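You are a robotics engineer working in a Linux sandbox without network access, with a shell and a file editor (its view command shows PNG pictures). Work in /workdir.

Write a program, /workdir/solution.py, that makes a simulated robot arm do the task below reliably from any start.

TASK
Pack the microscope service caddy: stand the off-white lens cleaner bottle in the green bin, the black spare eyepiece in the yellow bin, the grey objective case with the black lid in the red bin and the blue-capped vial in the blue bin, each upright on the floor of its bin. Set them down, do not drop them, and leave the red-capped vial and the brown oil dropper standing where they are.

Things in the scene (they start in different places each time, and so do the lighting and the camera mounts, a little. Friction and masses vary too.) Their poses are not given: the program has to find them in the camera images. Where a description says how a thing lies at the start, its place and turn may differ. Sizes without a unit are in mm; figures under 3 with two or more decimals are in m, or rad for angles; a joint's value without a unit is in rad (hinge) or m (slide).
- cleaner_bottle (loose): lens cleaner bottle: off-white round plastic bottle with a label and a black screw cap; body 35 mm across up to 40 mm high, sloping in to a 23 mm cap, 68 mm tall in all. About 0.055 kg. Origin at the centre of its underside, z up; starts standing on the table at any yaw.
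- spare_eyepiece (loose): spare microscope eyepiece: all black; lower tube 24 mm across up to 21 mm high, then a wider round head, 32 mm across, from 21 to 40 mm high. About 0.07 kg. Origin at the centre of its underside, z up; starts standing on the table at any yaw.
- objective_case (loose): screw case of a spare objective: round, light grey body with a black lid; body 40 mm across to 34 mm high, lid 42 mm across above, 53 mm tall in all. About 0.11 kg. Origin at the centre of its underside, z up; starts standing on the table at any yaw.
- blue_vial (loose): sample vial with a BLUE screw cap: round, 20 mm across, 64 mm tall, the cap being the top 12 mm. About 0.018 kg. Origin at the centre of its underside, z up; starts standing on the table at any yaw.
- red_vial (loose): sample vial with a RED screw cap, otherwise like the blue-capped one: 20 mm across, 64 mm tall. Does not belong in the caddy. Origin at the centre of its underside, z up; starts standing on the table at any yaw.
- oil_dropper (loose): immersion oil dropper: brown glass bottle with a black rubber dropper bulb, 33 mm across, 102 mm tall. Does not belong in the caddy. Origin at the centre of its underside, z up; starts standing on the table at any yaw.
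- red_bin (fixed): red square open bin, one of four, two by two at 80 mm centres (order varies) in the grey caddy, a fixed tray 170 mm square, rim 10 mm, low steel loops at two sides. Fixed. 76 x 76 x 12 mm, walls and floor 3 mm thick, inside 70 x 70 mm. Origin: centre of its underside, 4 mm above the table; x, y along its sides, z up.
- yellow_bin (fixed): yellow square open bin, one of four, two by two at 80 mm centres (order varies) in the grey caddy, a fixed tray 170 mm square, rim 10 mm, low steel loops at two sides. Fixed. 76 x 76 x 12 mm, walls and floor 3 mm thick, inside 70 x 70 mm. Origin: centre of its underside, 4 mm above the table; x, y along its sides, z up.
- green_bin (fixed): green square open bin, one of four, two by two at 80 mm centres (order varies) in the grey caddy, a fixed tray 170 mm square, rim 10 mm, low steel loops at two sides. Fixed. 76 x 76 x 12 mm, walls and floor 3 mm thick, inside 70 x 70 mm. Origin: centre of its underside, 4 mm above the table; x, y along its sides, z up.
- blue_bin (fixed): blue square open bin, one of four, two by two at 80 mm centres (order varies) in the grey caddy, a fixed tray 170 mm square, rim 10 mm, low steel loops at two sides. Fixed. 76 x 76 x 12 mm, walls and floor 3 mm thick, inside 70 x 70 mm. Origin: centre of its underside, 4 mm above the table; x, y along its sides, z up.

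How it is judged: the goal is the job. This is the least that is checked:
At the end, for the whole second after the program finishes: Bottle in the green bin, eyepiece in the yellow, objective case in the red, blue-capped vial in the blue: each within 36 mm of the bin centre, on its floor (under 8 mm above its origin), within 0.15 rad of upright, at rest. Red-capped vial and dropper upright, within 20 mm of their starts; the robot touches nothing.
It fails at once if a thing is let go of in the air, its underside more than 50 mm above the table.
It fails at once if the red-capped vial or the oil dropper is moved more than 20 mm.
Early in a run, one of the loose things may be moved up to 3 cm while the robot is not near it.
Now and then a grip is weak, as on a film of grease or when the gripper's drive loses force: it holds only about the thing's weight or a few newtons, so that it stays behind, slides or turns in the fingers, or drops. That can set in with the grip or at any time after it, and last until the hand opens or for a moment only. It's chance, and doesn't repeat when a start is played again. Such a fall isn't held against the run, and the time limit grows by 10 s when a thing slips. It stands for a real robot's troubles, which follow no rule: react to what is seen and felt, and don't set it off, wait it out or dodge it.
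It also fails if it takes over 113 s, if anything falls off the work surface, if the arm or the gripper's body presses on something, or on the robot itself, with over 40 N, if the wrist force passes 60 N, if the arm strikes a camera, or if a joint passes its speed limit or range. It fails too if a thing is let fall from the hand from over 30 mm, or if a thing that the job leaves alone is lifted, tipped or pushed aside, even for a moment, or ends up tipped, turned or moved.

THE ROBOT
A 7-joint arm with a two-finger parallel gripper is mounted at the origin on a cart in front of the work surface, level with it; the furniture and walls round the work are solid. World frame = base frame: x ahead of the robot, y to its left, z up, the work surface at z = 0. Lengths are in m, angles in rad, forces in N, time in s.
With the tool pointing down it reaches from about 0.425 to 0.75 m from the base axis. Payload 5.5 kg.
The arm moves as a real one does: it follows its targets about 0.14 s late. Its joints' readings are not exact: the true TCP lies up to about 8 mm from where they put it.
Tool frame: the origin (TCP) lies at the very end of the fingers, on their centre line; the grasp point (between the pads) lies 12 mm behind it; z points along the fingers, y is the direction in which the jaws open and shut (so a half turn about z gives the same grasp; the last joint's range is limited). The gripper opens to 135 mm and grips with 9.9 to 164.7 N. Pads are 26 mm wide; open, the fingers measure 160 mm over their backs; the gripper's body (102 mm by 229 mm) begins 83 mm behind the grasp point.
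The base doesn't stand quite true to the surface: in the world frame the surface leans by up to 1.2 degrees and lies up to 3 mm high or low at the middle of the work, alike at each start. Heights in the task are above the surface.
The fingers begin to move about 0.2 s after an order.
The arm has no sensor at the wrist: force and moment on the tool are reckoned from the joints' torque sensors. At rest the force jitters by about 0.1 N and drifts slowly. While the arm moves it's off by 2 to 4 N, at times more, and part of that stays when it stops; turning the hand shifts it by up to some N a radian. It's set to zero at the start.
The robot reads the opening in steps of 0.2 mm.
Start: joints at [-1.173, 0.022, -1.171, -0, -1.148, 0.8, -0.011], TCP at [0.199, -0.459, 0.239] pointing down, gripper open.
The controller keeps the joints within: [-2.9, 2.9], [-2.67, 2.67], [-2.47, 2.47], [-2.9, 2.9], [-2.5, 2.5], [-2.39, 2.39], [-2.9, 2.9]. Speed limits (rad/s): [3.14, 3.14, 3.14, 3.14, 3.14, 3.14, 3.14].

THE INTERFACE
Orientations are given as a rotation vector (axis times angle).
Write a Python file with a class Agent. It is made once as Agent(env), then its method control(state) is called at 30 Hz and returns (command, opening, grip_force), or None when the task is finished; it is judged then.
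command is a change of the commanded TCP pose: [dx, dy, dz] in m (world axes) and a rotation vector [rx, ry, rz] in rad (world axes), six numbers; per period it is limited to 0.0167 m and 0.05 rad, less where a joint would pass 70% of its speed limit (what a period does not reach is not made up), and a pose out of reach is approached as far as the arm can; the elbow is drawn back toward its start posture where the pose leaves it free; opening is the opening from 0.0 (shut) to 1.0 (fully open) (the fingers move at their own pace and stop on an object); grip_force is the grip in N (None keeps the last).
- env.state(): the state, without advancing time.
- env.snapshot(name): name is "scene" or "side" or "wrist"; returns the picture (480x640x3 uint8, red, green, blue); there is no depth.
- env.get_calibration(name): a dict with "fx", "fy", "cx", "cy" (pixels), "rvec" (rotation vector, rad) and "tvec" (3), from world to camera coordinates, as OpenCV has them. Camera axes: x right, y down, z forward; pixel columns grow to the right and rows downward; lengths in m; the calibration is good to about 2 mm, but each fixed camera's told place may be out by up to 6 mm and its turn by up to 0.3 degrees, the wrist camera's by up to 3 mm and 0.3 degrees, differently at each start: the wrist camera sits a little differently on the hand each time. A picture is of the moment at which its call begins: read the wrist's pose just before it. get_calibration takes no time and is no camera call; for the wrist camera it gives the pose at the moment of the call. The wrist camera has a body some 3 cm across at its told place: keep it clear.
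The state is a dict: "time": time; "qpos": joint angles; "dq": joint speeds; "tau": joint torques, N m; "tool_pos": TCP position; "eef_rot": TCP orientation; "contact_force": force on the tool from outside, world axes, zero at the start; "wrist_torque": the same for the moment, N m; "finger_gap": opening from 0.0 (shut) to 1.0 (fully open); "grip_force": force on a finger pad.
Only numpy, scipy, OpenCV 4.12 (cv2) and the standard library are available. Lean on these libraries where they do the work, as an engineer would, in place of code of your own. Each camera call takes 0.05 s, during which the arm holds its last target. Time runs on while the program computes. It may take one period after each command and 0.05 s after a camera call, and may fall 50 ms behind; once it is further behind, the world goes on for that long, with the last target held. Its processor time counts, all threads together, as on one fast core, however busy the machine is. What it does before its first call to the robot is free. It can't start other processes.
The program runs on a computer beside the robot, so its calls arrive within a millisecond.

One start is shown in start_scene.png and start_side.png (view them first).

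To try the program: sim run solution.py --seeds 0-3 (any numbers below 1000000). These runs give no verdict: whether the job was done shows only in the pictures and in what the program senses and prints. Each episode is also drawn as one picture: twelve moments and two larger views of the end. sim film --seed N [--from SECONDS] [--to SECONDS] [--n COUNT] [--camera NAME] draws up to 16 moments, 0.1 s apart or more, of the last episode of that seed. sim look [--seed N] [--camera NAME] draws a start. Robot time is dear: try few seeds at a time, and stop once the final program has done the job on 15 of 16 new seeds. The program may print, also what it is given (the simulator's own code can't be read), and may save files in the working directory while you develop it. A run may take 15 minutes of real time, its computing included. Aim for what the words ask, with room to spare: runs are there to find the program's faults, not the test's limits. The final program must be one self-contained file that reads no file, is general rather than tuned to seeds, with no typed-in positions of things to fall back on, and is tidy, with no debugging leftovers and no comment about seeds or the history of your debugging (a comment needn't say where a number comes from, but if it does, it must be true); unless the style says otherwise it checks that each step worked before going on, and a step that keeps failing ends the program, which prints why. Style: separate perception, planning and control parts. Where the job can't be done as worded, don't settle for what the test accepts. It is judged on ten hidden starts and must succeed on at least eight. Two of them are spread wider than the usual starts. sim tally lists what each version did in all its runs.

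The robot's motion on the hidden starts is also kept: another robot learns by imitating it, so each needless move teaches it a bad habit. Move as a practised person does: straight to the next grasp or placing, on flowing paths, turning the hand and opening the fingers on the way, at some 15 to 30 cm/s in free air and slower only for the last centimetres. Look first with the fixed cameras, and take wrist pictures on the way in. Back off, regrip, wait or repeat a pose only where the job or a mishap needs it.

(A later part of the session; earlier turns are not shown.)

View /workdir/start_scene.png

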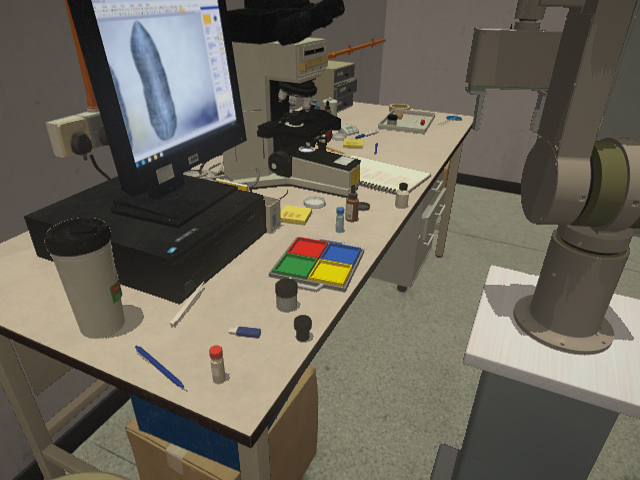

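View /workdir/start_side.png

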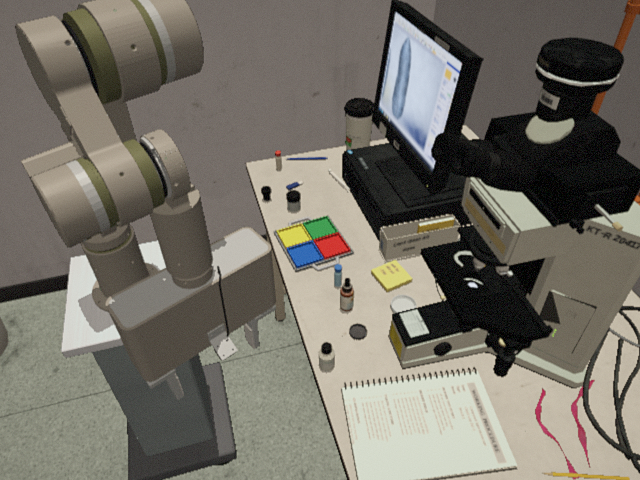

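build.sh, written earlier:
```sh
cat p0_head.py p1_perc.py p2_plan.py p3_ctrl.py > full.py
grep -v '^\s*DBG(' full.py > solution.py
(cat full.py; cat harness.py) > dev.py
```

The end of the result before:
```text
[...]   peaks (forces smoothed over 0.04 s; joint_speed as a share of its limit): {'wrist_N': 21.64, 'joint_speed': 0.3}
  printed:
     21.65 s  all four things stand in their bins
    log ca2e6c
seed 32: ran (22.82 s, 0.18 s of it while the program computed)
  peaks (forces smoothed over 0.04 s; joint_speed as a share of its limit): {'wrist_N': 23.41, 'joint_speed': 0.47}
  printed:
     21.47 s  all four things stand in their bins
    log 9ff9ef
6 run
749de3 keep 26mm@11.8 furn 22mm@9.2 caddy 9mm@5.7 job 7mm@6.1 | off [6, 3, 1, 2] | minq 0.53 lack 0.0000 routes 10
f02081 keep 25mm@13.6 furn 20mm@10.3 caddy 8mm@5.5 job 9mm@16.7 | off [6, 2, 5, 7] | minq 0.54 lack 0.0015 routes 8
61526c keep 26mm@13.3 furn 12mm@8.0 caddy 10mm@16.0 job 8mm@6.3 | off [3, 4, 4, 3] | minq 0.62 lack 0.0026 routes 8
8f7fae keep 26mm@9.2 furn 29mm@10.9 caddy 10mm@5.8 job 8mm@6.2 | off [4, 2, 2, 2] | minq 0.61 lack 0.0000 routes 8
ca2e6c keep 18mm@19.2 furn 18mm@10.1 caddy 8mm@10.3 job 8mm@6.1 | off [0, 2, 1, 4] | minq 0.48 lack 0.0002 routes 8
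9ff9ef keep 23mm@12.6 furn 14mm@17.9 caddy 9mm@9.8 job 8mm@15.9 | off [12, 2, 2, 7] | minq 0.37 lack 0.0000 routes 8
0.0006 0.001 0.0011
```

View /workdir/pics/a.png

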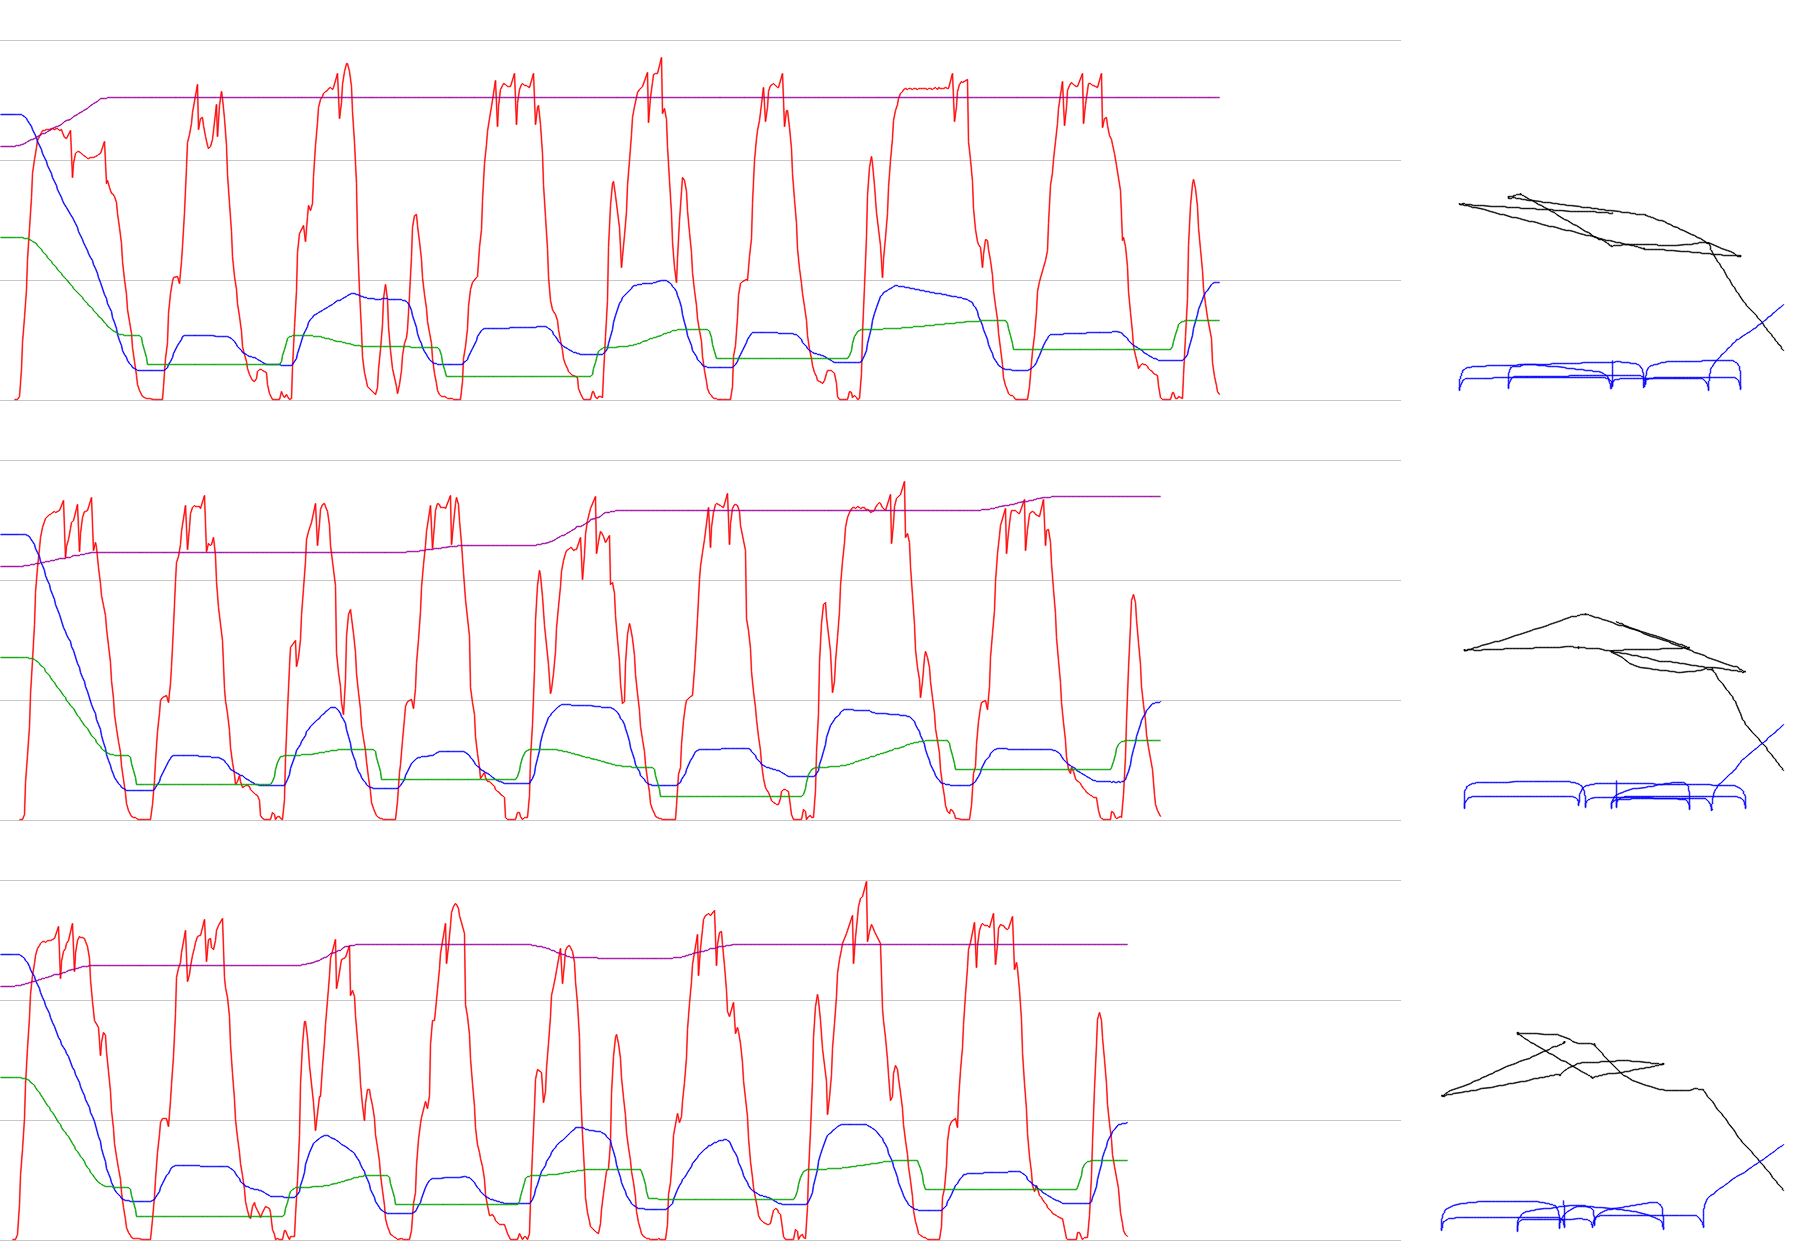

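```bash
cd /workdir; grep -E 'caddy|released|route|touch|held' runs/9ff9ef.txt | cut -c1-120; grep -h 'caddy' runs/f02081.txt
```

```bash
cd /workdir; cp $(grep -o '/work.*_32.png' out.txt) pics/b.png
```

View /workdir/pics/b.png

```text
  0.05 route [ 0.459 -0.138  0.031  0.583  0.     0.044] top 0.238 len 0.613 lack 0.0000
  3.58 held [-0.0005 -0.0043 -0.0053] [-0. -0. -1.] 0.55
  3.58 route [ 0.558 -0.038  0.042  0.583  0.     0.019] top 0.058 len 0.168 lack 0.0000
  4.42 caddy [ 0.009 -0.004] -0.005 0.23
  5.50 touch 0.0048 cmd 0.0015 [-1.1  0.5  6.9]
  5.80 route [ 0.426 -0.215  0.025  0.583  0.     0.059] top 0.094 len 0.321 lack 0.0000
  6.23 released blue vial 0.86 [-0.0015  0.0005  0.    ]
  6.72 caddy [ 0.0065 -0.011 ] -0.02 0.44
  8.15 held [-0.0046 -0.0024 -0.0132] [-0. -0. -1.] 0.83
  8.15 route [ 0.481 -0.047  0.036  0.583  0.     0.034] top 0.053 len 0.213 lack 0.0000
  9.40 caddy [0.    0.004] -0.03 0.07
 10.25 touch 0.0047 cmd 0.0015 [-3.4 -0.7 18.7]
 10.55 route [ 0.462  0.138  0.025 -0.289  0.     0.066] top 0.091 len 0.348 lack 0.0000
 11.05 released cleaner bottle 0.85 [-0.0015  0.0005  0.    ]
 11.43 caddy [0.    0.004] -0.04 0.43
 11.72 caddy [-0.002  0.003] 0.025 0.47
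 13.05 held [-0.0005 -0.0021 -0.0037] [-0. -0. -1.] 0.96
 13.05 route [ 0.571  0.035  0.038 -0.289  0.     0.042] top 0.054 len 0.187 lack 0.0000
 13.92 caddy [ 0.0005 -0.004 ] -0.005 0.2
 15.07 touch 0.0045 cmd 0.0009 [-1.   3.1 16.2]
 15.37 route [ 0.589  0.309  0.02  -0.115  0.     0.054] top 0.076 len 0.345 lack 0.0000
 15.77 released objective case 0.87 [0.001  0.0005 0.    ]
 16.22 caddy [0.0015 0.0025] 0.025 0.55
 17.77 held [ 0.001  -0.0028 -0.001 ] [-0.  0. -1.] 0.99
 17.77 route [ 0.493  0.045  0.034 -0.115  0.     0.03 ] top 0.050 len 0.317 lack 0.0000
 19.40 caddy [-0.001 -0.005] 0.0 0.3
 20.28 touch 0.0059 cmd 0.0009 [-1.  -0.7  8.1]
 21.22 released spare eyepiece 0.97 [0.0005 0.     0.    ]
 21.47 caddy [ 0.    -0.004] -0.01 0.35
  4.02 caddy [ 0.008 -0.009] 0.0 0.79
  4.37 caddy [0.001  0.0005] -0.005 0.71
  6.23 caddy [ 0.001 -0.001] 0.0 0.89
  6.62 caddy [ 0.     -0.0015] 0.0 0.63
  8.15 caddy [ 0.    -0.003] 0.01 0.28
  8.53 caddy [0.     0.0005] 0.0 0.57
  8.92 caddy [0.0005 0.002 ] 0.0 0.85
  9.30 caddy [0.     0.0005] 0.0 0.66
 14.82 caddy [-0.002  -0.0005] 0.015 0.58
 20.78 caddy [ 0.004 -0.008] -0.04 0.25
 23.22 caddy [ 0.0045 -0.003 ] -0.02 0.58
```

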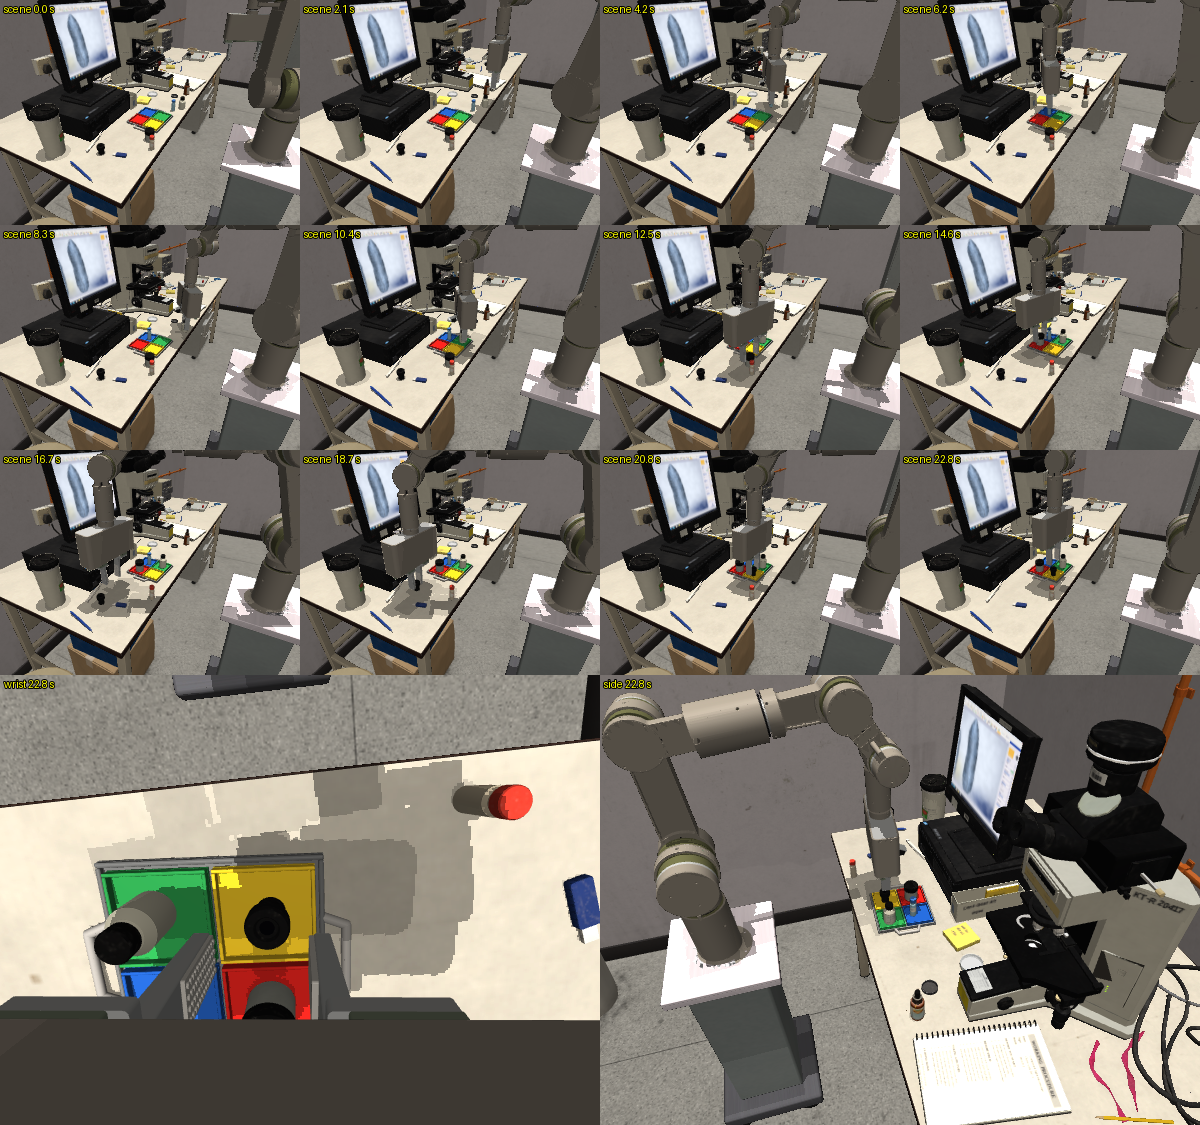

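```bash
cd /workdir && cat build.sh && wc -l p*.py && cat p0_head.py p1_perc.py
```

```bash
cd /workdir && cat p2_plan.py
```

```bash
cd /workdir && head -c 29000 p3_ctrl.py
```

```bash
cd /workdir && tail -c +29001 p3_ctrl.py; cat harness.py audit.py
```

```text
cat p0_head.py p1_perc.py p2_plan.py p3_ctrl.py > full.py
grep -v '^\s*DBG(' full.py > solution.py
(cat full.py; cat harness.py) > dev.py
  147 p0_head.py
  450 p1_perc.py
  331 p2_plan.py
  596 p3_ctrl.py
   10 plot.py
   10 probe.py
 1544 total
"""Pack the microscope service caddy: four things, each upright in the bin of its colour.

Parts: workcell and task data; perception (shape models matched against colour evidence);
planning (hand turn, paths and order, checked for clearance); control (path following, gripping,
setting down, and the task's sequence with its checks).
"""
import itertools
from dataclasses import dataclass, replace

import cv2
import numpy as np
from scipy import ndimage
from scipy.spatial.transform import Rotation

cv2.setNumThreads(1)

# ======================================================================================
# Workcell and task data
# ======================================================================================

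UP = np.array([0.0, 0.0, 1.0])
SEARCH_X, SEARCH_Y = (0.39, 0.665), (-0.46, 0.46)   # the free strip of the bench
# The furniture as keep-out boxes (low corner, high corner), measured in the cameras' pictures.
DARK_FURNITURE = (
    ((0.667, -0.050, 0.000), (1.00, 0.287, 0.105)),    # computer
    ((0.755, -0.125, 0.190), (0.85, 0.285, 0.560)),    # monitor
    ((0.573, -0.430, 0.080), (0.90, -0.338, 0.095)),   # microscope: top of its foot
    ((0.660, -0.480, 0.100), (0.90, -0.260, 0.200)),   # stage
    ((0.622, -0.450, 0.450), (0.90, -0.315, 0.530)),   # eyepieces
)
FURNITURE = DARK_FURNITURE + (
    ((0.573, -0.430, 0.000), (0.90, -0.338, 0.080)),   # foot
    ((0.720, -0.480, 0.200), (0.90, -0.290, 0.450)),   # head
    ((0.652, -0.095, 0.000), (0.85, -0.050, 0.090)),   # box of wipes
    ((0.700, 0.315, 0.000), (0.81, 0.430, 0.200)),     # cup
)
BIN_COLOURS = ("red", "yellow", "green", "blue")
BIN_PITCH, BIN_FLOOR, BIN_RIM = 0.080, 0.007, 0.016
QUADRANTS = np.array([[1, 1], [-1, 1], [-1, -1], [1, -1]]) * BIN_PITCH / 2


def surface_height(xy):
    """Height of the slightly leaning bench top in the base frame, measured by touch and by camera."""
    xy = np.asarray(xy)
    return 0.004 - 0.006 * xy[..., 1]


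def on_surface(xy, height=0.0):
    xy = np.asarray(xy, float)[..., :2]
    return np.concatenate([xy, (surface_height(xy) + height)[..., None]], axis=-1)


def heading(angle):
    return np.array([np.cos(angle), np.sin(angle), 0.0])


def unit(v):
    return v / np.maximum(np.linalg.norm(v, axis=-1, keepdims=True), 1e-9)


@dataclass(frozen=True)
class Kind:
    """A round thing, as a stack of bands (top height, lower radius, upper radius, colour) in mm."""
    name: str
    bands: tuple
    bin: str = None            # where it belongs; None if it is to be left alone
    grip_height: float = 0.0   # of the fingertips above its underside

    @property
    def height(self):
        return self.bands[-1][0] / 1000

    @property
    def cap_colour(self):
        return self.bands[-1][3]

    @property
    def radius(self):
        return max(max(band[1:3]) for band in self.bands) / 1000


KINDS = (
    Kind("cleaner bottle", ((40, 17.5, 17.5, "white"), (53, 17.5, 10, "light"),
                            (68, 11.5, 11.5, "black")), "green", 0.020),
    Kind("spare eyepiece", ((21, 11.5, 11.5, "black"), (36, 15, 15, "black"),
                            (40, 15, 13, "black")), "yellow", 0.018),
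    Kind("objective case", ((34, 20, 20, "grey"), (53, 21, 21, "black")), "red", 0.022),
    Kind("blue vial", ((52, 10, 10, "pale blue"), (64, 10, 10, "blue")), "blue", 0.026),
    Kind("red vial", ((52, 10, 10, "white"), (64, 10, 10, "red"))),
    Kind("oil dropper", ((52, 16.5, 16.5, "any"), (57, 16.5, 16.5, "brown"), (64, 16.5, 11, "brown"),
                         (75, 12, 12, "black"), (77, 12, 12, "any"), (102, 6.3, 6.3, "black"))),
)


@dataclass(frozen=True, eq=False)
class Sighting:
    """Where a thing is: its middle, its axis (toward the cap) and how well it matched (up to 1)."""
    kind: Kind
    centre: np.ndarray
    axis: np.ndarray
    quality: float = 0.0

    @property
    def upright(self):
        return self.axis[2] > 0.7

    @property
    def cap(self):
        return self.centre + self.axis * (self.kind.height / 2 - 0.006)

    @property
    def half_height(self):
        """How far the thing reaches below and above its middle."""
        steepness = min(abs(self.axis[2]), 1.0)
        return self.kind.height / 2 * steepness + self.kind.radius * np.sqrt(1 - steepness ** 2)


@dataclass(frozen=True, eq=False)
class Caddy:
    centre: np.ndarray   # x, y
    yaw: float
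    colours: tuple       # of the four quadrants
    quality: float = 0.0

    def points(self, local, height):
        c, s = np.cos(self.yaw), np.sin(self.yaw)
        return on_surface(self.centre + local @ np.array([[c, s], [-s, c]]), height)

    def floor(self, colour):
        """The middle of a bin's floor."""
        return self.points(QUADRANTS[self.colours.index(colour)], BIN_FLOOR)

    def covers(self, xy, border=0.0):
        """Whether places lie within the four bins, or a border round them."""
        offset = np.asarray(xy)[..., :2] - self.centre
        along, across = offset @ heading(self.yaw)[:2], offset @ heading(self.yaw + np.pi / 2)[:2]
        return np.maximum(np.abs(along), np.abs(across)) < BIN_PITCH + border

    def ground(self, xy):
        """The points on which things rest at some places: on the bench or on a bin's floor."""
        return on_surface(xy, BIN_FLOOR * self.covers(xy))


class StepFailed(Exception):
    """A step of the job cannot be completed."""


# ======================================================================================
# Perception
# ======================================================================================

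# Colour: (weight as evidence, hue range in degrees, saturation range, brightness range), with the
# bench top as white of brightness 1.
COLOURS = {
    "any": (0.02, None, (-1, 2), (0.001, 9)),
    "black": (1.0, None, (-1, 0.45), (0.001, 0.22)),
    "grey": (0.4, None, (-1, 0.30), (0.18, 9)),
    "white": (0.2, None, (-1, 0.28), (0.25, 9)),
    "light": (0.6, None, (-1, 0.28), (0.30, 9)),
    "bench": (0.0, None, (-1, 0.22), (0.48, 9)),
    "brown": (1.0, (0, 37), (0.25, 2), (0.10, 1.1)),
    "pale": (1.0, None, (-1, 0.55), (0.15, 9)),
    "pale blue": (0.6, (180, 222), (0.11, 0.62), (0.20, 9)),
    "red": (1.5, (-20, 15), (0.45, 2), (0.22, 9)),
    "yellow": (1.0, (35, 72), (0.55, 2), (0.25, 9)),
    "green": (1.0, (100, 170), (0.40, 2), (0.15, 9)),
    "blue": (1.5, (200, 230), (0.48, 2), (0.22, 9)),
}
PICTURE_SIZE = (640, 480)
COLOUR_INDEX = {name: i for i, name in enumerate(COLOURS)}
LEVELS, BRIGHTEST = 40, 1.7   # the colour cube is cut into LEVELS**3 cells
HIDDEN = LEVELS ** 3          # code of a pixel that tells nothing
VEILS = np.array([0.0, 0.13, 0.26])   # glare may veil part of a picture; each match takes the best


def build_evidence_table(veil):
    """For each colour and colour cell, the evidence from -1 (not that colour) to 1 (that colour)."""
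    def within(x, limits, softness):
        return np.clip(np.minimum(x - limits[0], limits[1] - x) / softness, -1, 1)

    steps = np.maximum(((np.arange(LEVELS) + 0.5) * BRIGHTEST / LEVELS - veil) / (1 - veil), 0.01)
    rgb = np.stack(np.meshgrid(steps, steps, steps, indexing="ij"), -1).reshape(1, -1, 3)
    hue, saturation, value = cv2.cvtColor(rgb.astype(np.float32), cv2.COLOR_RGB2HSV)[0].T
    saturation *= np.minimum(value / 0.3, 1)   # it means little in the dark
    table = np.zeros((len(COLOURS), HIDDEN + 1), np.float32)
    for row, (_, hues, saturations, values) in zip(table, COLOURS.values()):
        row[:HIDDEN] = np.minimum(within(saturation, saturations, 0.08),
                                  within(np.log(value), np.log(values), 0.4))
        if hues:
            unwrapped = (hue - np.mean(hues) + 180) % 360 - 180 + np.mean(hues)
            row[:HIDDEN] = np.minimum(row[:HIDDEN], within(unwrapped, hues, 5))
    return table


EVIDENCE = np.stack([build_evidence_table(veil) for veil in VEILS], axis=-1)   # colour, cell, veil
# Rows for points that should have a colour, then rows for points where it only counts against.
SCORES = np.concatenate([EVIDENCE, 2 * np.maximum(EVIDENCE, 0)]).reshape(-1, len(VEILS))


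def grid(xs, ys):
    return np.stack(np.meshgrid(xs, ys, indexing="ij"), -1).reshape(-1, 2)


def square(reach, step):
    steps = np.arange(-round(reach / step), round(reach / step) + 1) * step
    return grid(steps, steps)


BENCH_STEP = 0.004
BENCH = grid(np.arange(*SEARCH_X, BENCH_STEP), np.arange(*SEARCH_Y, BENCH_STEP))
BENCH_SIZE = (len(np.unique(BENCH[:, 0])), len(np.unique(BENCH[:, 1])))


def box_corners(low, high):
    return np.array(list(itertools.product(*zip(low, high))))


class Camera:
    """A pinhole camera at one moment."""

    def __init__(self, calibration):
        self.rotation = Rotation.from_rotvec(calibration["rvec"]).as_matrix()
        self.position = -self.rotation.T @ calibration["tvec"]
        self.focal = np.array([calibration["fx"], calibration["fy"]])
        self.principal = np.array([calibration["cx"], calibration["cy"]])

    def project(self, points):
        local = (points - self.position) @ self.rotation.T
        return local[..., :2] / np.maximum(local[..., 2:], 0.01) * self.focal + self.principal

    def sees(self, point, solids, border=12):
        """Whether a point is in the picture and clear of some solids, by a border in pixels."""
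        u, v = self.project(point)
        hulls = (cv2.convexHull(self.project(corners).astype(np.float32)) for corners in solids)
        return (border < u < PICTURE_SIZE[0] - border and border < v < PICTURE_SIZE[1] - border
                and all(cv2.pointPolygonTest(hull, (u, v), True) < -border for hull in hulls))


class View(Camera):
    """A calibrated picture, reduced to colour cells, without the dark furniture and the given solids."""

    def __init__(self, image, calibration, solids=(), close_up=False):
        super().__init__(calibration)
        self.close_up = close_up
        clear = np.zeros(image.shape[:2], np.uint8)
        clear[1:-1, 1:-1] = 1
        for corners in [box_corners(*box) for box in DARK_FURNITURE] + list(solids):
            self._fill(clear, corners, 0)
        levels = self._balance(image, clear).astype(np.uint16)
        self.cells = (levels[..., 0] * LEVELS + levels[..., 1]) * LEVELS + levels[..., 2]
        self.cells[clear == 0] = HIDDEN

    def _fill(self, picture, points, value):
        if ((points - self.position) @ self.rotation[2]).max() > 0.01:
            cv2.fillConvexPoly(picture, cv2.convexHull(np.rint(self.project(points)).astype(np.int32)), value)

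    def _balance(self, image, clear):
        """Scale the colours between the darkest things on the bench and the lit bench top."""
        strip = np.zeros_like(clear)
        self._fill(strip, box_corners((SEARCH_X[0] + 0.02, SEARCH_Y[0], 0), (SEARCH_X[1] - 0.02, SEARCH_Y[1], 0)), 1)
        smooth = cv2.blur(image, (3, 3))[::2, ::2]
        chosen = (strip & clear)[::2, ::2] > 0
        bench = smooth[chosen] if chosen.sum() > 500 else smooth.reshape(-1, 3)
        bench = bench[::len(bench) // 8000 + 1].astype(float)
        brightness = bench.max(axis=1)
        plain = brightness - bench.min(axis=1) <= 0.4 * brightness
        white = np.median(bench[plain & (brightness >= np.median(brightness[plain]))], axis=0)
        if self.close_up:   # may have nothing black in it, and lies mostly in the hand's shade
            black = white * min(np.percentile((bench / white).min(axis=1), 0.3), 0.15)
            white = 0.72 * white
        else:
            black = np.minimum(bench[brightness <= np.percentile(brightness, 0.6)].mean(axis=0), 0.5 * white)
        level = (np.arange(256)[:, None] - black) / (white - black) * LEVELS / BRIGHTEST
        return cv2.LUT(image, np.clip(level, 0, LEVELS - 1).astype(np.uint8)[None])

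    def hide(self, points):
        """Disregard the pixels covered by the convex hull of some points."""
        self._fill(self.cells, points, HIDDEN)

    def cells_at(self, points):
        pixels = (self.project(points) + 0.5).astype(np.int32)
        height, width = self.cells.shape
        return self.cells[np.clip(pixels[..., 1], 0, height - 1), np.clip(pixels[..., 0], 0, width - 1)]

    def evidence(self, colour, points):
        """The evidence under each veil that points have a colour; 0 where they are hidden."""
        return EVIDENCE[COLOUR_INDEX[colour]][self.cells_at(points)]


class Pattern:
    """Points that should have a colour (weight > 0) and points round them that should not."""

    def __init__(self, points, colours, weights):
        self.points, self.colours = points, colours
        self.weights = (weights / weights[weights > 0].sum()).astype(np.float32)
        self.mass = weights[weights > 0].sum()
        self.rows = (colours + len(COLOURS) * (weights < 0)) * (HIDDEN + 1)

    def part(self, keep):
        return Pattern(self.points[keep], self.colours[keep], self.weights[keep])

    def thinned(self, count):
        """About `count` of the points, evenly picked."""
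        return self.part(np.unique((np.arange(count) * 0.6180339887 % 1 * len(self.points)).astype(int)))

    def match(self, view, points):
        """Quality (up to 1) of each set of these points, as placed in the world."""
        scores = SCORES.take(self.rows + view.cells_at(points), axis=0)
        return (self.weights @ scores - 0.25 * VEILS).max(axis=-1)

    def visible_share(self, view, points):
        return (view.cells_at(points) != HIDDEN) @ np.maximum(self.weights, 0)


class Shape:
    """The looks of one kind of thing from every elevation."""
    CELL, RING, ANGLE_STEP = 1.5, 4.5, np.radians(7.5)   # mm, mm, rad

    def __init__(self, kind):
        self.kind = kind
        self.fine = [self._draw(i * self.ANGLE_STEP) for i in range(round(np.pi / self.ANGLE_STEP) + 1)]
        self.coarse = [pattern.thinned(110) for pattern in self.fine]
        self.central = [pattern.part(np.abs(pattern.points[:, 1]) < 0.45 * kind.radius) for pattern in self.fine]
        self.mass = np.mean([pattern.mass for pattern in self.fine])

    def _draw(self, angle):
        """Ray-cast the thing from `angle` off its axis; the viewer is in its x-z plane."""
        tops, lower, upper, names = zip(*self.kind.bands)
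        tops, lower, upper = np.array([tops, lower, upper], float)
        bottoms = np.r_[0, tops[:-1]]
        toward = np.array([np.sin(angle), 0, np.cos(angle)])
        upward = np.array([-np.cos(angle), 0, np.sin(angle)])
        reach = np.hypot(tops[-1] / 2, 1000 * self.kind.radius) + self.RING
        rows, columns = (self.CELL * np.arange(-(n // self.CELL) - 0.5, n // self.CELL + 1)
                         for n in (reach, 1000 * self.kind.radius + self.RING))
        depths = np.arange(reach, -reach, -0.5)
        plane = rows[:, None, None] * upward + columns[None, :, None] * np.array([0, 1, 0])
        x, y, z = np.moveaxis(plane[:, :, None] + depths[:, None] * toward, -1, 0)
        z = z + tops[-1] / 2
        band = np.minimum(np.searchsorted(tops, z), len(tops) - 1)
        radius = lower[band] + (upper - lower)[band] * (z - bottoms[band]) / (tops - bottoms)[band]
        solid = (z >= 0) & (z <= tops[-1]) & (np.hypot(x, y) <= radius)
        hit, first = solid.any(axis=2), solid.argmax(axis=2)
        distance, nearest = ndimage.distance_transform_edt(~hit, self.CELL, return_indices=True)
        band = np.take_along_axis(band, first[..., None], 2)[..., 0][tuple(nearest)]
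        points = plane + depths[first[tuple(nearest)]][..., None] * toward
        colours = np.array([COLOUR_INDEX[name] for name in names])[band]
        weights = np.array([COLOURS[name][0] for name in names])[band]
        outlined = np.array([name not in ("any", "white", "light", "grey") for name in names])[band]
        weights = np.where(hit, weights, -0.5 * weights * outlined * (distance <= self.RING))
        used = weights != 0
        return Pattern(points[used] / 1000, colours[used], weights[used])

    def _place(self, view, centres, axis, patterns):
        """Yield (selection, pattern, world points) for each group of centres seen at one angle."""
        toward = unit(view.position - centres)
        along = toward @ axis
        across = unit(toward - along[:, None] * axis + 1e-7)
        frames = np.stack([across, np.cross(axis, across), np.broadcast_to(axis, across.shape)], 1)
        steps = np.rint(np.arccos(np.clip(along, -1, 1)) / self.ANGLE_STEP).astype(int)
        if np.ptp(steps) <= 1:
            steps[:] = np.median(steps)
        for step in np.unique(steps):
            chosen = steps == step
            yield chosen, patterns[step], patterns[step].points @ frames[chosen] + centres[chosen, None]

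    def match(self, view, centres, axis, patterns=None):
        """Quality of the match with the thing's middle at each of the centres."""
        quality = np.zeros(len(centres))
        for chosen, pattern, points in self._place(view, centres, axis, patterns or self.coarse):
            quality[chosen] = pattern.match(view, points)
        return quality

    def visible_share(self, view, sighting):
        (_, pattern, points), = self._place(view, sighting.centre[None], sighting.axis, self.coarse)
        return pattern.visible_share(view, points)[0]


# A thing whose cap has the colour of its bin is told from the bin by its pale body alone.
CAMOUFLAGED = {kind: replace(kind, bands=tuple((*band[:3], "any" if band[3] == kind.bin else "pale")
                                               for band in kind.bands))
               for kind in KINDS if kind.cap_colour == kind.bin}
SHAPES = {kind: Shape(kind) for kind in KINDS + tuple(CAMOUFLAGED.values())}


def outline(sighting, grow=0.0):
    """Rings of points at both ends of each band of a thing, shaped (band, point, 3)."""
    side = unit(np.cross(sighting.axis, [0.36, 0.48, 0.8]))
    angles = np.linspace(0, 2 * np.pi, 12, endpoint=False)[:, None]
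    ring = np.cos(angles) * side + np.sin(angles) * np.cross(sighting.axis, side)
    base = sighting.centre - sighting.axis * sighting.kind.height / 2
    bands, bottom = [], 0
    for top, lower, upper, _ in sighting.kind.bands:
        bands.append(np.vstack([base + sighting.axis * z / 1000 + ring * (r / 1000 + grow)
                                for z, r in ((bottom, lower), (top, upper))]))
        bottom = top
    return np.array(bands)


def hide_thing(view, sighting, grow=0.002):
    for band in outline(sighting, grow):
        view.hide(band)


def turned(axis, rotation_vector):
    return Rotation.from_rotvec(rotation_vector).apply(axis)


def refine(view, guess, reach):
    """The best match to a thing within `reach` of a guess, at the same height; a lying one may turn."""
    shape, best = SHAPES[guess.kind], guess
    for span, step, turn, patterns in ((reach, 0.003, 0.15, shape.coarse), (0.003, 0.0015, 0.07, shape.fine),
                                       (0.001, 0.0005, 0.03, shape.fine)):
        centres = best.centre + np.pad(square(span, step), ((0, 0), (0, 1)))
        axes = [best.axis] if guess.upright else [turned(best.axis, UP * turn * i) for i in (0, -1, 1)]
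        quality = np.array([shape.match(view, centres, axis, patterns) for axis in axes])
        i, j = np.unravel_index(quality.argmax(), quality.shape)
        best = Sighting(guess.kind, centres[j], axes[i], quality.max())
    return best


def refine_in_bin(view, guess, reach):
    looks = CAMOUFLAGED.get(guess.kind, guess.kind)
    return replace(refine(view, replace(guess, kind=looks), reach), kind=guess.kind)


def locate_gripped(view, guess, tool_axes):
    """Fit a thing that has just been gripped, by the strip of it that the fingers never hide."""
    shape = SHAPES[guess.kind]
    centre = refine(view, guess, 0.006).centre
    forward = unit(np.cross(tool_axes[:, 1], UP))
    centres = centre + np.arange(-12, 13)[:, None] * 0.0004 * forward
    quality = shape.match(view, centres, guess.axis, shape.central)
    return replace(guess, centre=centres[quality.argmax()], quality=quality.max())


def track_held(view, guess, pinch, jaw_axis):
    """Fit a held thing, which can slide down its axis and swing about the pinch between the pads.

    Returns the fit, and the slide and swing from the guess; no change is preferred in case of doubt.
    The swing is fitted only for a slender thing: it does not show well on the others, and they
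    right themselves when set down.
    """
    shape, slides, fits = SHAPES[guess.kind], np.arange(-0.012, 0.043, 0.0015), []
    swings = np.arange(-7, 8) * 0.1 if guess.kind.height > 5 * guess.kind.radius else [0.0]
    for swing in swings:
        axis = turned(guess.axis, jaw_axis * swing)
        centres = pinch + turned(guess.centre - pinch, jaw_axis * swing) - slides[:, None] * axis
        quality = shape.match(view, centres, axis, shape.central)
        scores = quality - 0.3 * abs(swing) - 3 * np.abs(slides)
        i = scores.argmax()
        fits.append((scores[i], Sighting(guess.kind, centres[i], axis, quality[i]), slides[i], swing))
    return max(fits, key=lambda fit: fit[0])[1:]


def clutter_at(clutter, points):
    return ndimage.map_coordinates(clutter, ((points[:, :2] - BENCH[0]) / BENCH_STEP).T, order=0)


def follow_things(view, known, clutter):
    """Find known things again in a wrist picture; one that is not where it was is sought further off.

    Returns those that were seen, and the kinds whose place is in plain view and empty.
    """
    seen, missing = {}, []
    near = sorted((np.linalg.norm((s.centre - view.position)[:2]), s.kind.name, s) for s in known)
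    for reach in (0.006, 0.048):
        for distance, _, sighting in near:
            kind = sighting.kind
            share = SHAPES[kind].visible_share(view, sighting)
            if kind in seen or distance > 0.28 or share < 0.4:
                continue
            fit = refine(view, sighting, reach)
            ray = fit.cap - view.position
            backdrop = view.position + ray * (surface_height(fit.centre) - view.position[2]) / ray[2]
            needed = 0.5 if kind.cap_colour == "black" else 0.38   # black is the commoner colour
            if reach > 0.01 and clutter_at(clutter, backdrop[None]):
                needed = 0.85
            if fit.quality > needed and view.evidence(kind.cap_colour, fit.cap).max() > 0:
                seen[kind] = fit
                hide_thing(view, fit)
            elif reach > 0.01 and fit.quality < 0.25 and share > 0.8 and distance < 0.18:
                missing.append(kind)
    return seen, missing


def caddy_pattern(colours):
    """Points of the caddy in its own frame: inside each bin, and just outside it."""
    local = square(0.044, 0.004)
    inside = np.abs(local).max(axis=1) < 0.038
    local = local + (np.arange(len(local))[:, None] * [0.7549, 0.5698] % 1 - 0.5) * 0.004   # against aliasing
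    return Pattern(np.vstack([local + quadrant for quadrant in QUADRANTS]),
                   np.repeat([COLOUR_INDEX[colour] for colour in colours], len(local)),
                   np.tile(np.where(inside, 1.0, -0.5), 4)).thinned(1000)


def refine_caddy(view, guess):
    """Fit the caddy's place and turn to a picture by a shrinking pattern search."""
    pattern = caddy_pattern(guess.colours)
    moves = np.vstack([np.zeros(3), np.eye(3), -np.eye(3)]) * [1, 1, 10]
    pose, step = np.r_[guess.centre, guess.yaw], 0.004
    for _ in range(25):
        poses = pose + step * moves
        points = np.array([Caddy(p[:2], p[2], guess.colours).points(pattern.points, BIN_RIM) for p in poses])
        quality = pattern.match(view, points)
        pose = poses[quality.argmax()]
        if quality.argmax() == 0:
            step /= 2
            if step < 0.0005:
                break
    return Caddy(pose[:2], pose[2], guess.colours, quality.max())


def find_caddy(views):
    """Search the bench for the four bins, in any order."""
    plan = on_surface(BENCH, BIN_RIM)
    evidence = np.mean([[view.evidence(colour, plan)[:, 0] for colour in BIN_COLOURS] for view in views], axis=0)
    width = round(0.068 / BENCH_STEP)
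    cover = ndimage.uniform_filter(evidence.reshape(4, *BENCH_SIZE), (1, width, width), mode="constant", cval=-1)
    centres = BENCH[cover[BIN_COLOURS.index("green")].argmax()] + square(0.064, BENCH_STEP)
    best = Caddy(None, 0.0, (), -np.inf)
    for yaw in np.radians(np.arange(-45, 45, 5)):
        spots = centres[:, None] + Caddy(np.zeros(2), yaw, ()).points(QUADRANTS, 0)[:, :2]
        cells = np.moveaxis((spots - BENCH[0]) / BENCH_STEP, -1, 0)
        fit = np.array([ndimage.map_coordinates(plane, cells, order=1, cval=-1) for plane in cover])
        for order in itertools.permutations(range(4)):
            quality = fit[order, :, range(4)].mean(axis=0)
            if quality.max() > best.quality:
                best = Caddy(centres[quality.argmax()], yaw, tuple(BIN_COLOURS[i] for i in order), quality.max())
    fits = [refine_caddy(view, best) for view in views]
    return Caddy(np.mean([fit.centre for fit in fits], axis=0), np.mean([fit.yaw for fit in fits]),
                 best.colours, np.mean([fit.quality for fit in fits]))


def align(view, caddy):
    """Take out most of a fixed camera's calibration error: shift it to agree on the caddy's place."""
    fit = refine_caddy(view, caddy)
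    if fit.quality > 0.3:
        view.position[:2] += caddy.centre - fit.centre


def search(views, kind, ground, axes, clutter=None):
    """The best match to a thing resting on any of the bench's `ground` points with any of the axes.

    A match on the `clutter` of the bench grid counts for less. Returns the sighting, and the fit in each view.
    """
    best_score, best = -np.inf, None
    for axis in axes:
        centres = ground + UP * Sighting(kind, None, axis).half_height
        caps = Sighting(kind, centres, axis).cap
        score = 0.15 * axis[2]   # standing wins a tie
        if clutter is not None:
            score = score - np.maximum(clutter_at(clutter, centres), clutter_at(clutter, caps))
        for view in views:
            cap = view.evidence(kind.cap_colour, caps).max(axis=1)
            quality = np.where(cap < 0, -0.3, 0.0)
            if (cap > 0).any():
                quality[cap > 0] = np.maximum(SHAPES[kind].match(view, centres[cap > 0], axis), -0.3)
            tolerant = ndimage.maximum_filter(quality.reshape(BENCH_SIZE), 3).ravel() + 0.2 * quality
            score = score + (2.5 if view.close_up else 1) * tolerant
        if score.max() > best_score:
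            best_score, best = score.max(), Sighting(kind, centres[score.argmax()], axis)
    fits = [refine(view, best, 0.006) for view in views]
    weights = [max(fit.quality, 0.01) ** 2 * (5 if view.close_up else 1) for view, fit in zip(views, fits)]
    return Sighting(kind, np.average([fit.centre for fit in fits], axis=0, weights=weights),
                    unit(np.average([fit.axis for fit in fits], axis=0, weights=weights)),
                    np.mean(sorted(fit.quality for fit in fits)[-2:])), fits


def find_standing(views, kinds):
    """Find things standing on the bench, the plainest first; each is then hidden from the rest."""
    ground = on_surface(BENCH)
    found, pending = {}, {kind: search(views, kind, ground, [UP]) for kind in kinds}
    while pending:
        kind = max(pending, key=lambda k: pending[k][0].quality * SHAPES[k].mass ** 0.5)
        found[kind], fits = pending.pop(kind)
        for view, fit in zip(views, fits):
            hide_thing(view, fit)
        for other, (sighting, _) in pending.items():
            if np.linalg.norm(sighting.centre - found[kind].centre) < 0.08:
                pending[other] = search(views, other, ground, [UP])
    return found


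def find_lost(views, kind, caddy, clutter):
    """Find a thing that may stand or lie anywhere."""
    axes = [UP] + [heading(angle) for angle in np.radians(np.arange(0, 360, 20))]
    return search(views, kind, caddy.ground(BENCH), axes, clutter)[0]


def find_clutter(views, caddy):
    """A map over the bench grid of the flat oddments, from views in which the things are hidden."""
    evidence = sum(view.evidence("bench", on_surface(BENCH, 0.004))[:, 0] for view in views)
    clutter = ((evidence < -0.3) & ~caddy.covers(BENCH, border=0.012)).reshape(BENCH_SIZE)
    return cv2.morphologyEx(clutter.astype(np.uint8), cv2.MORPH_CLOSE, np.ones((9, 9)))
```

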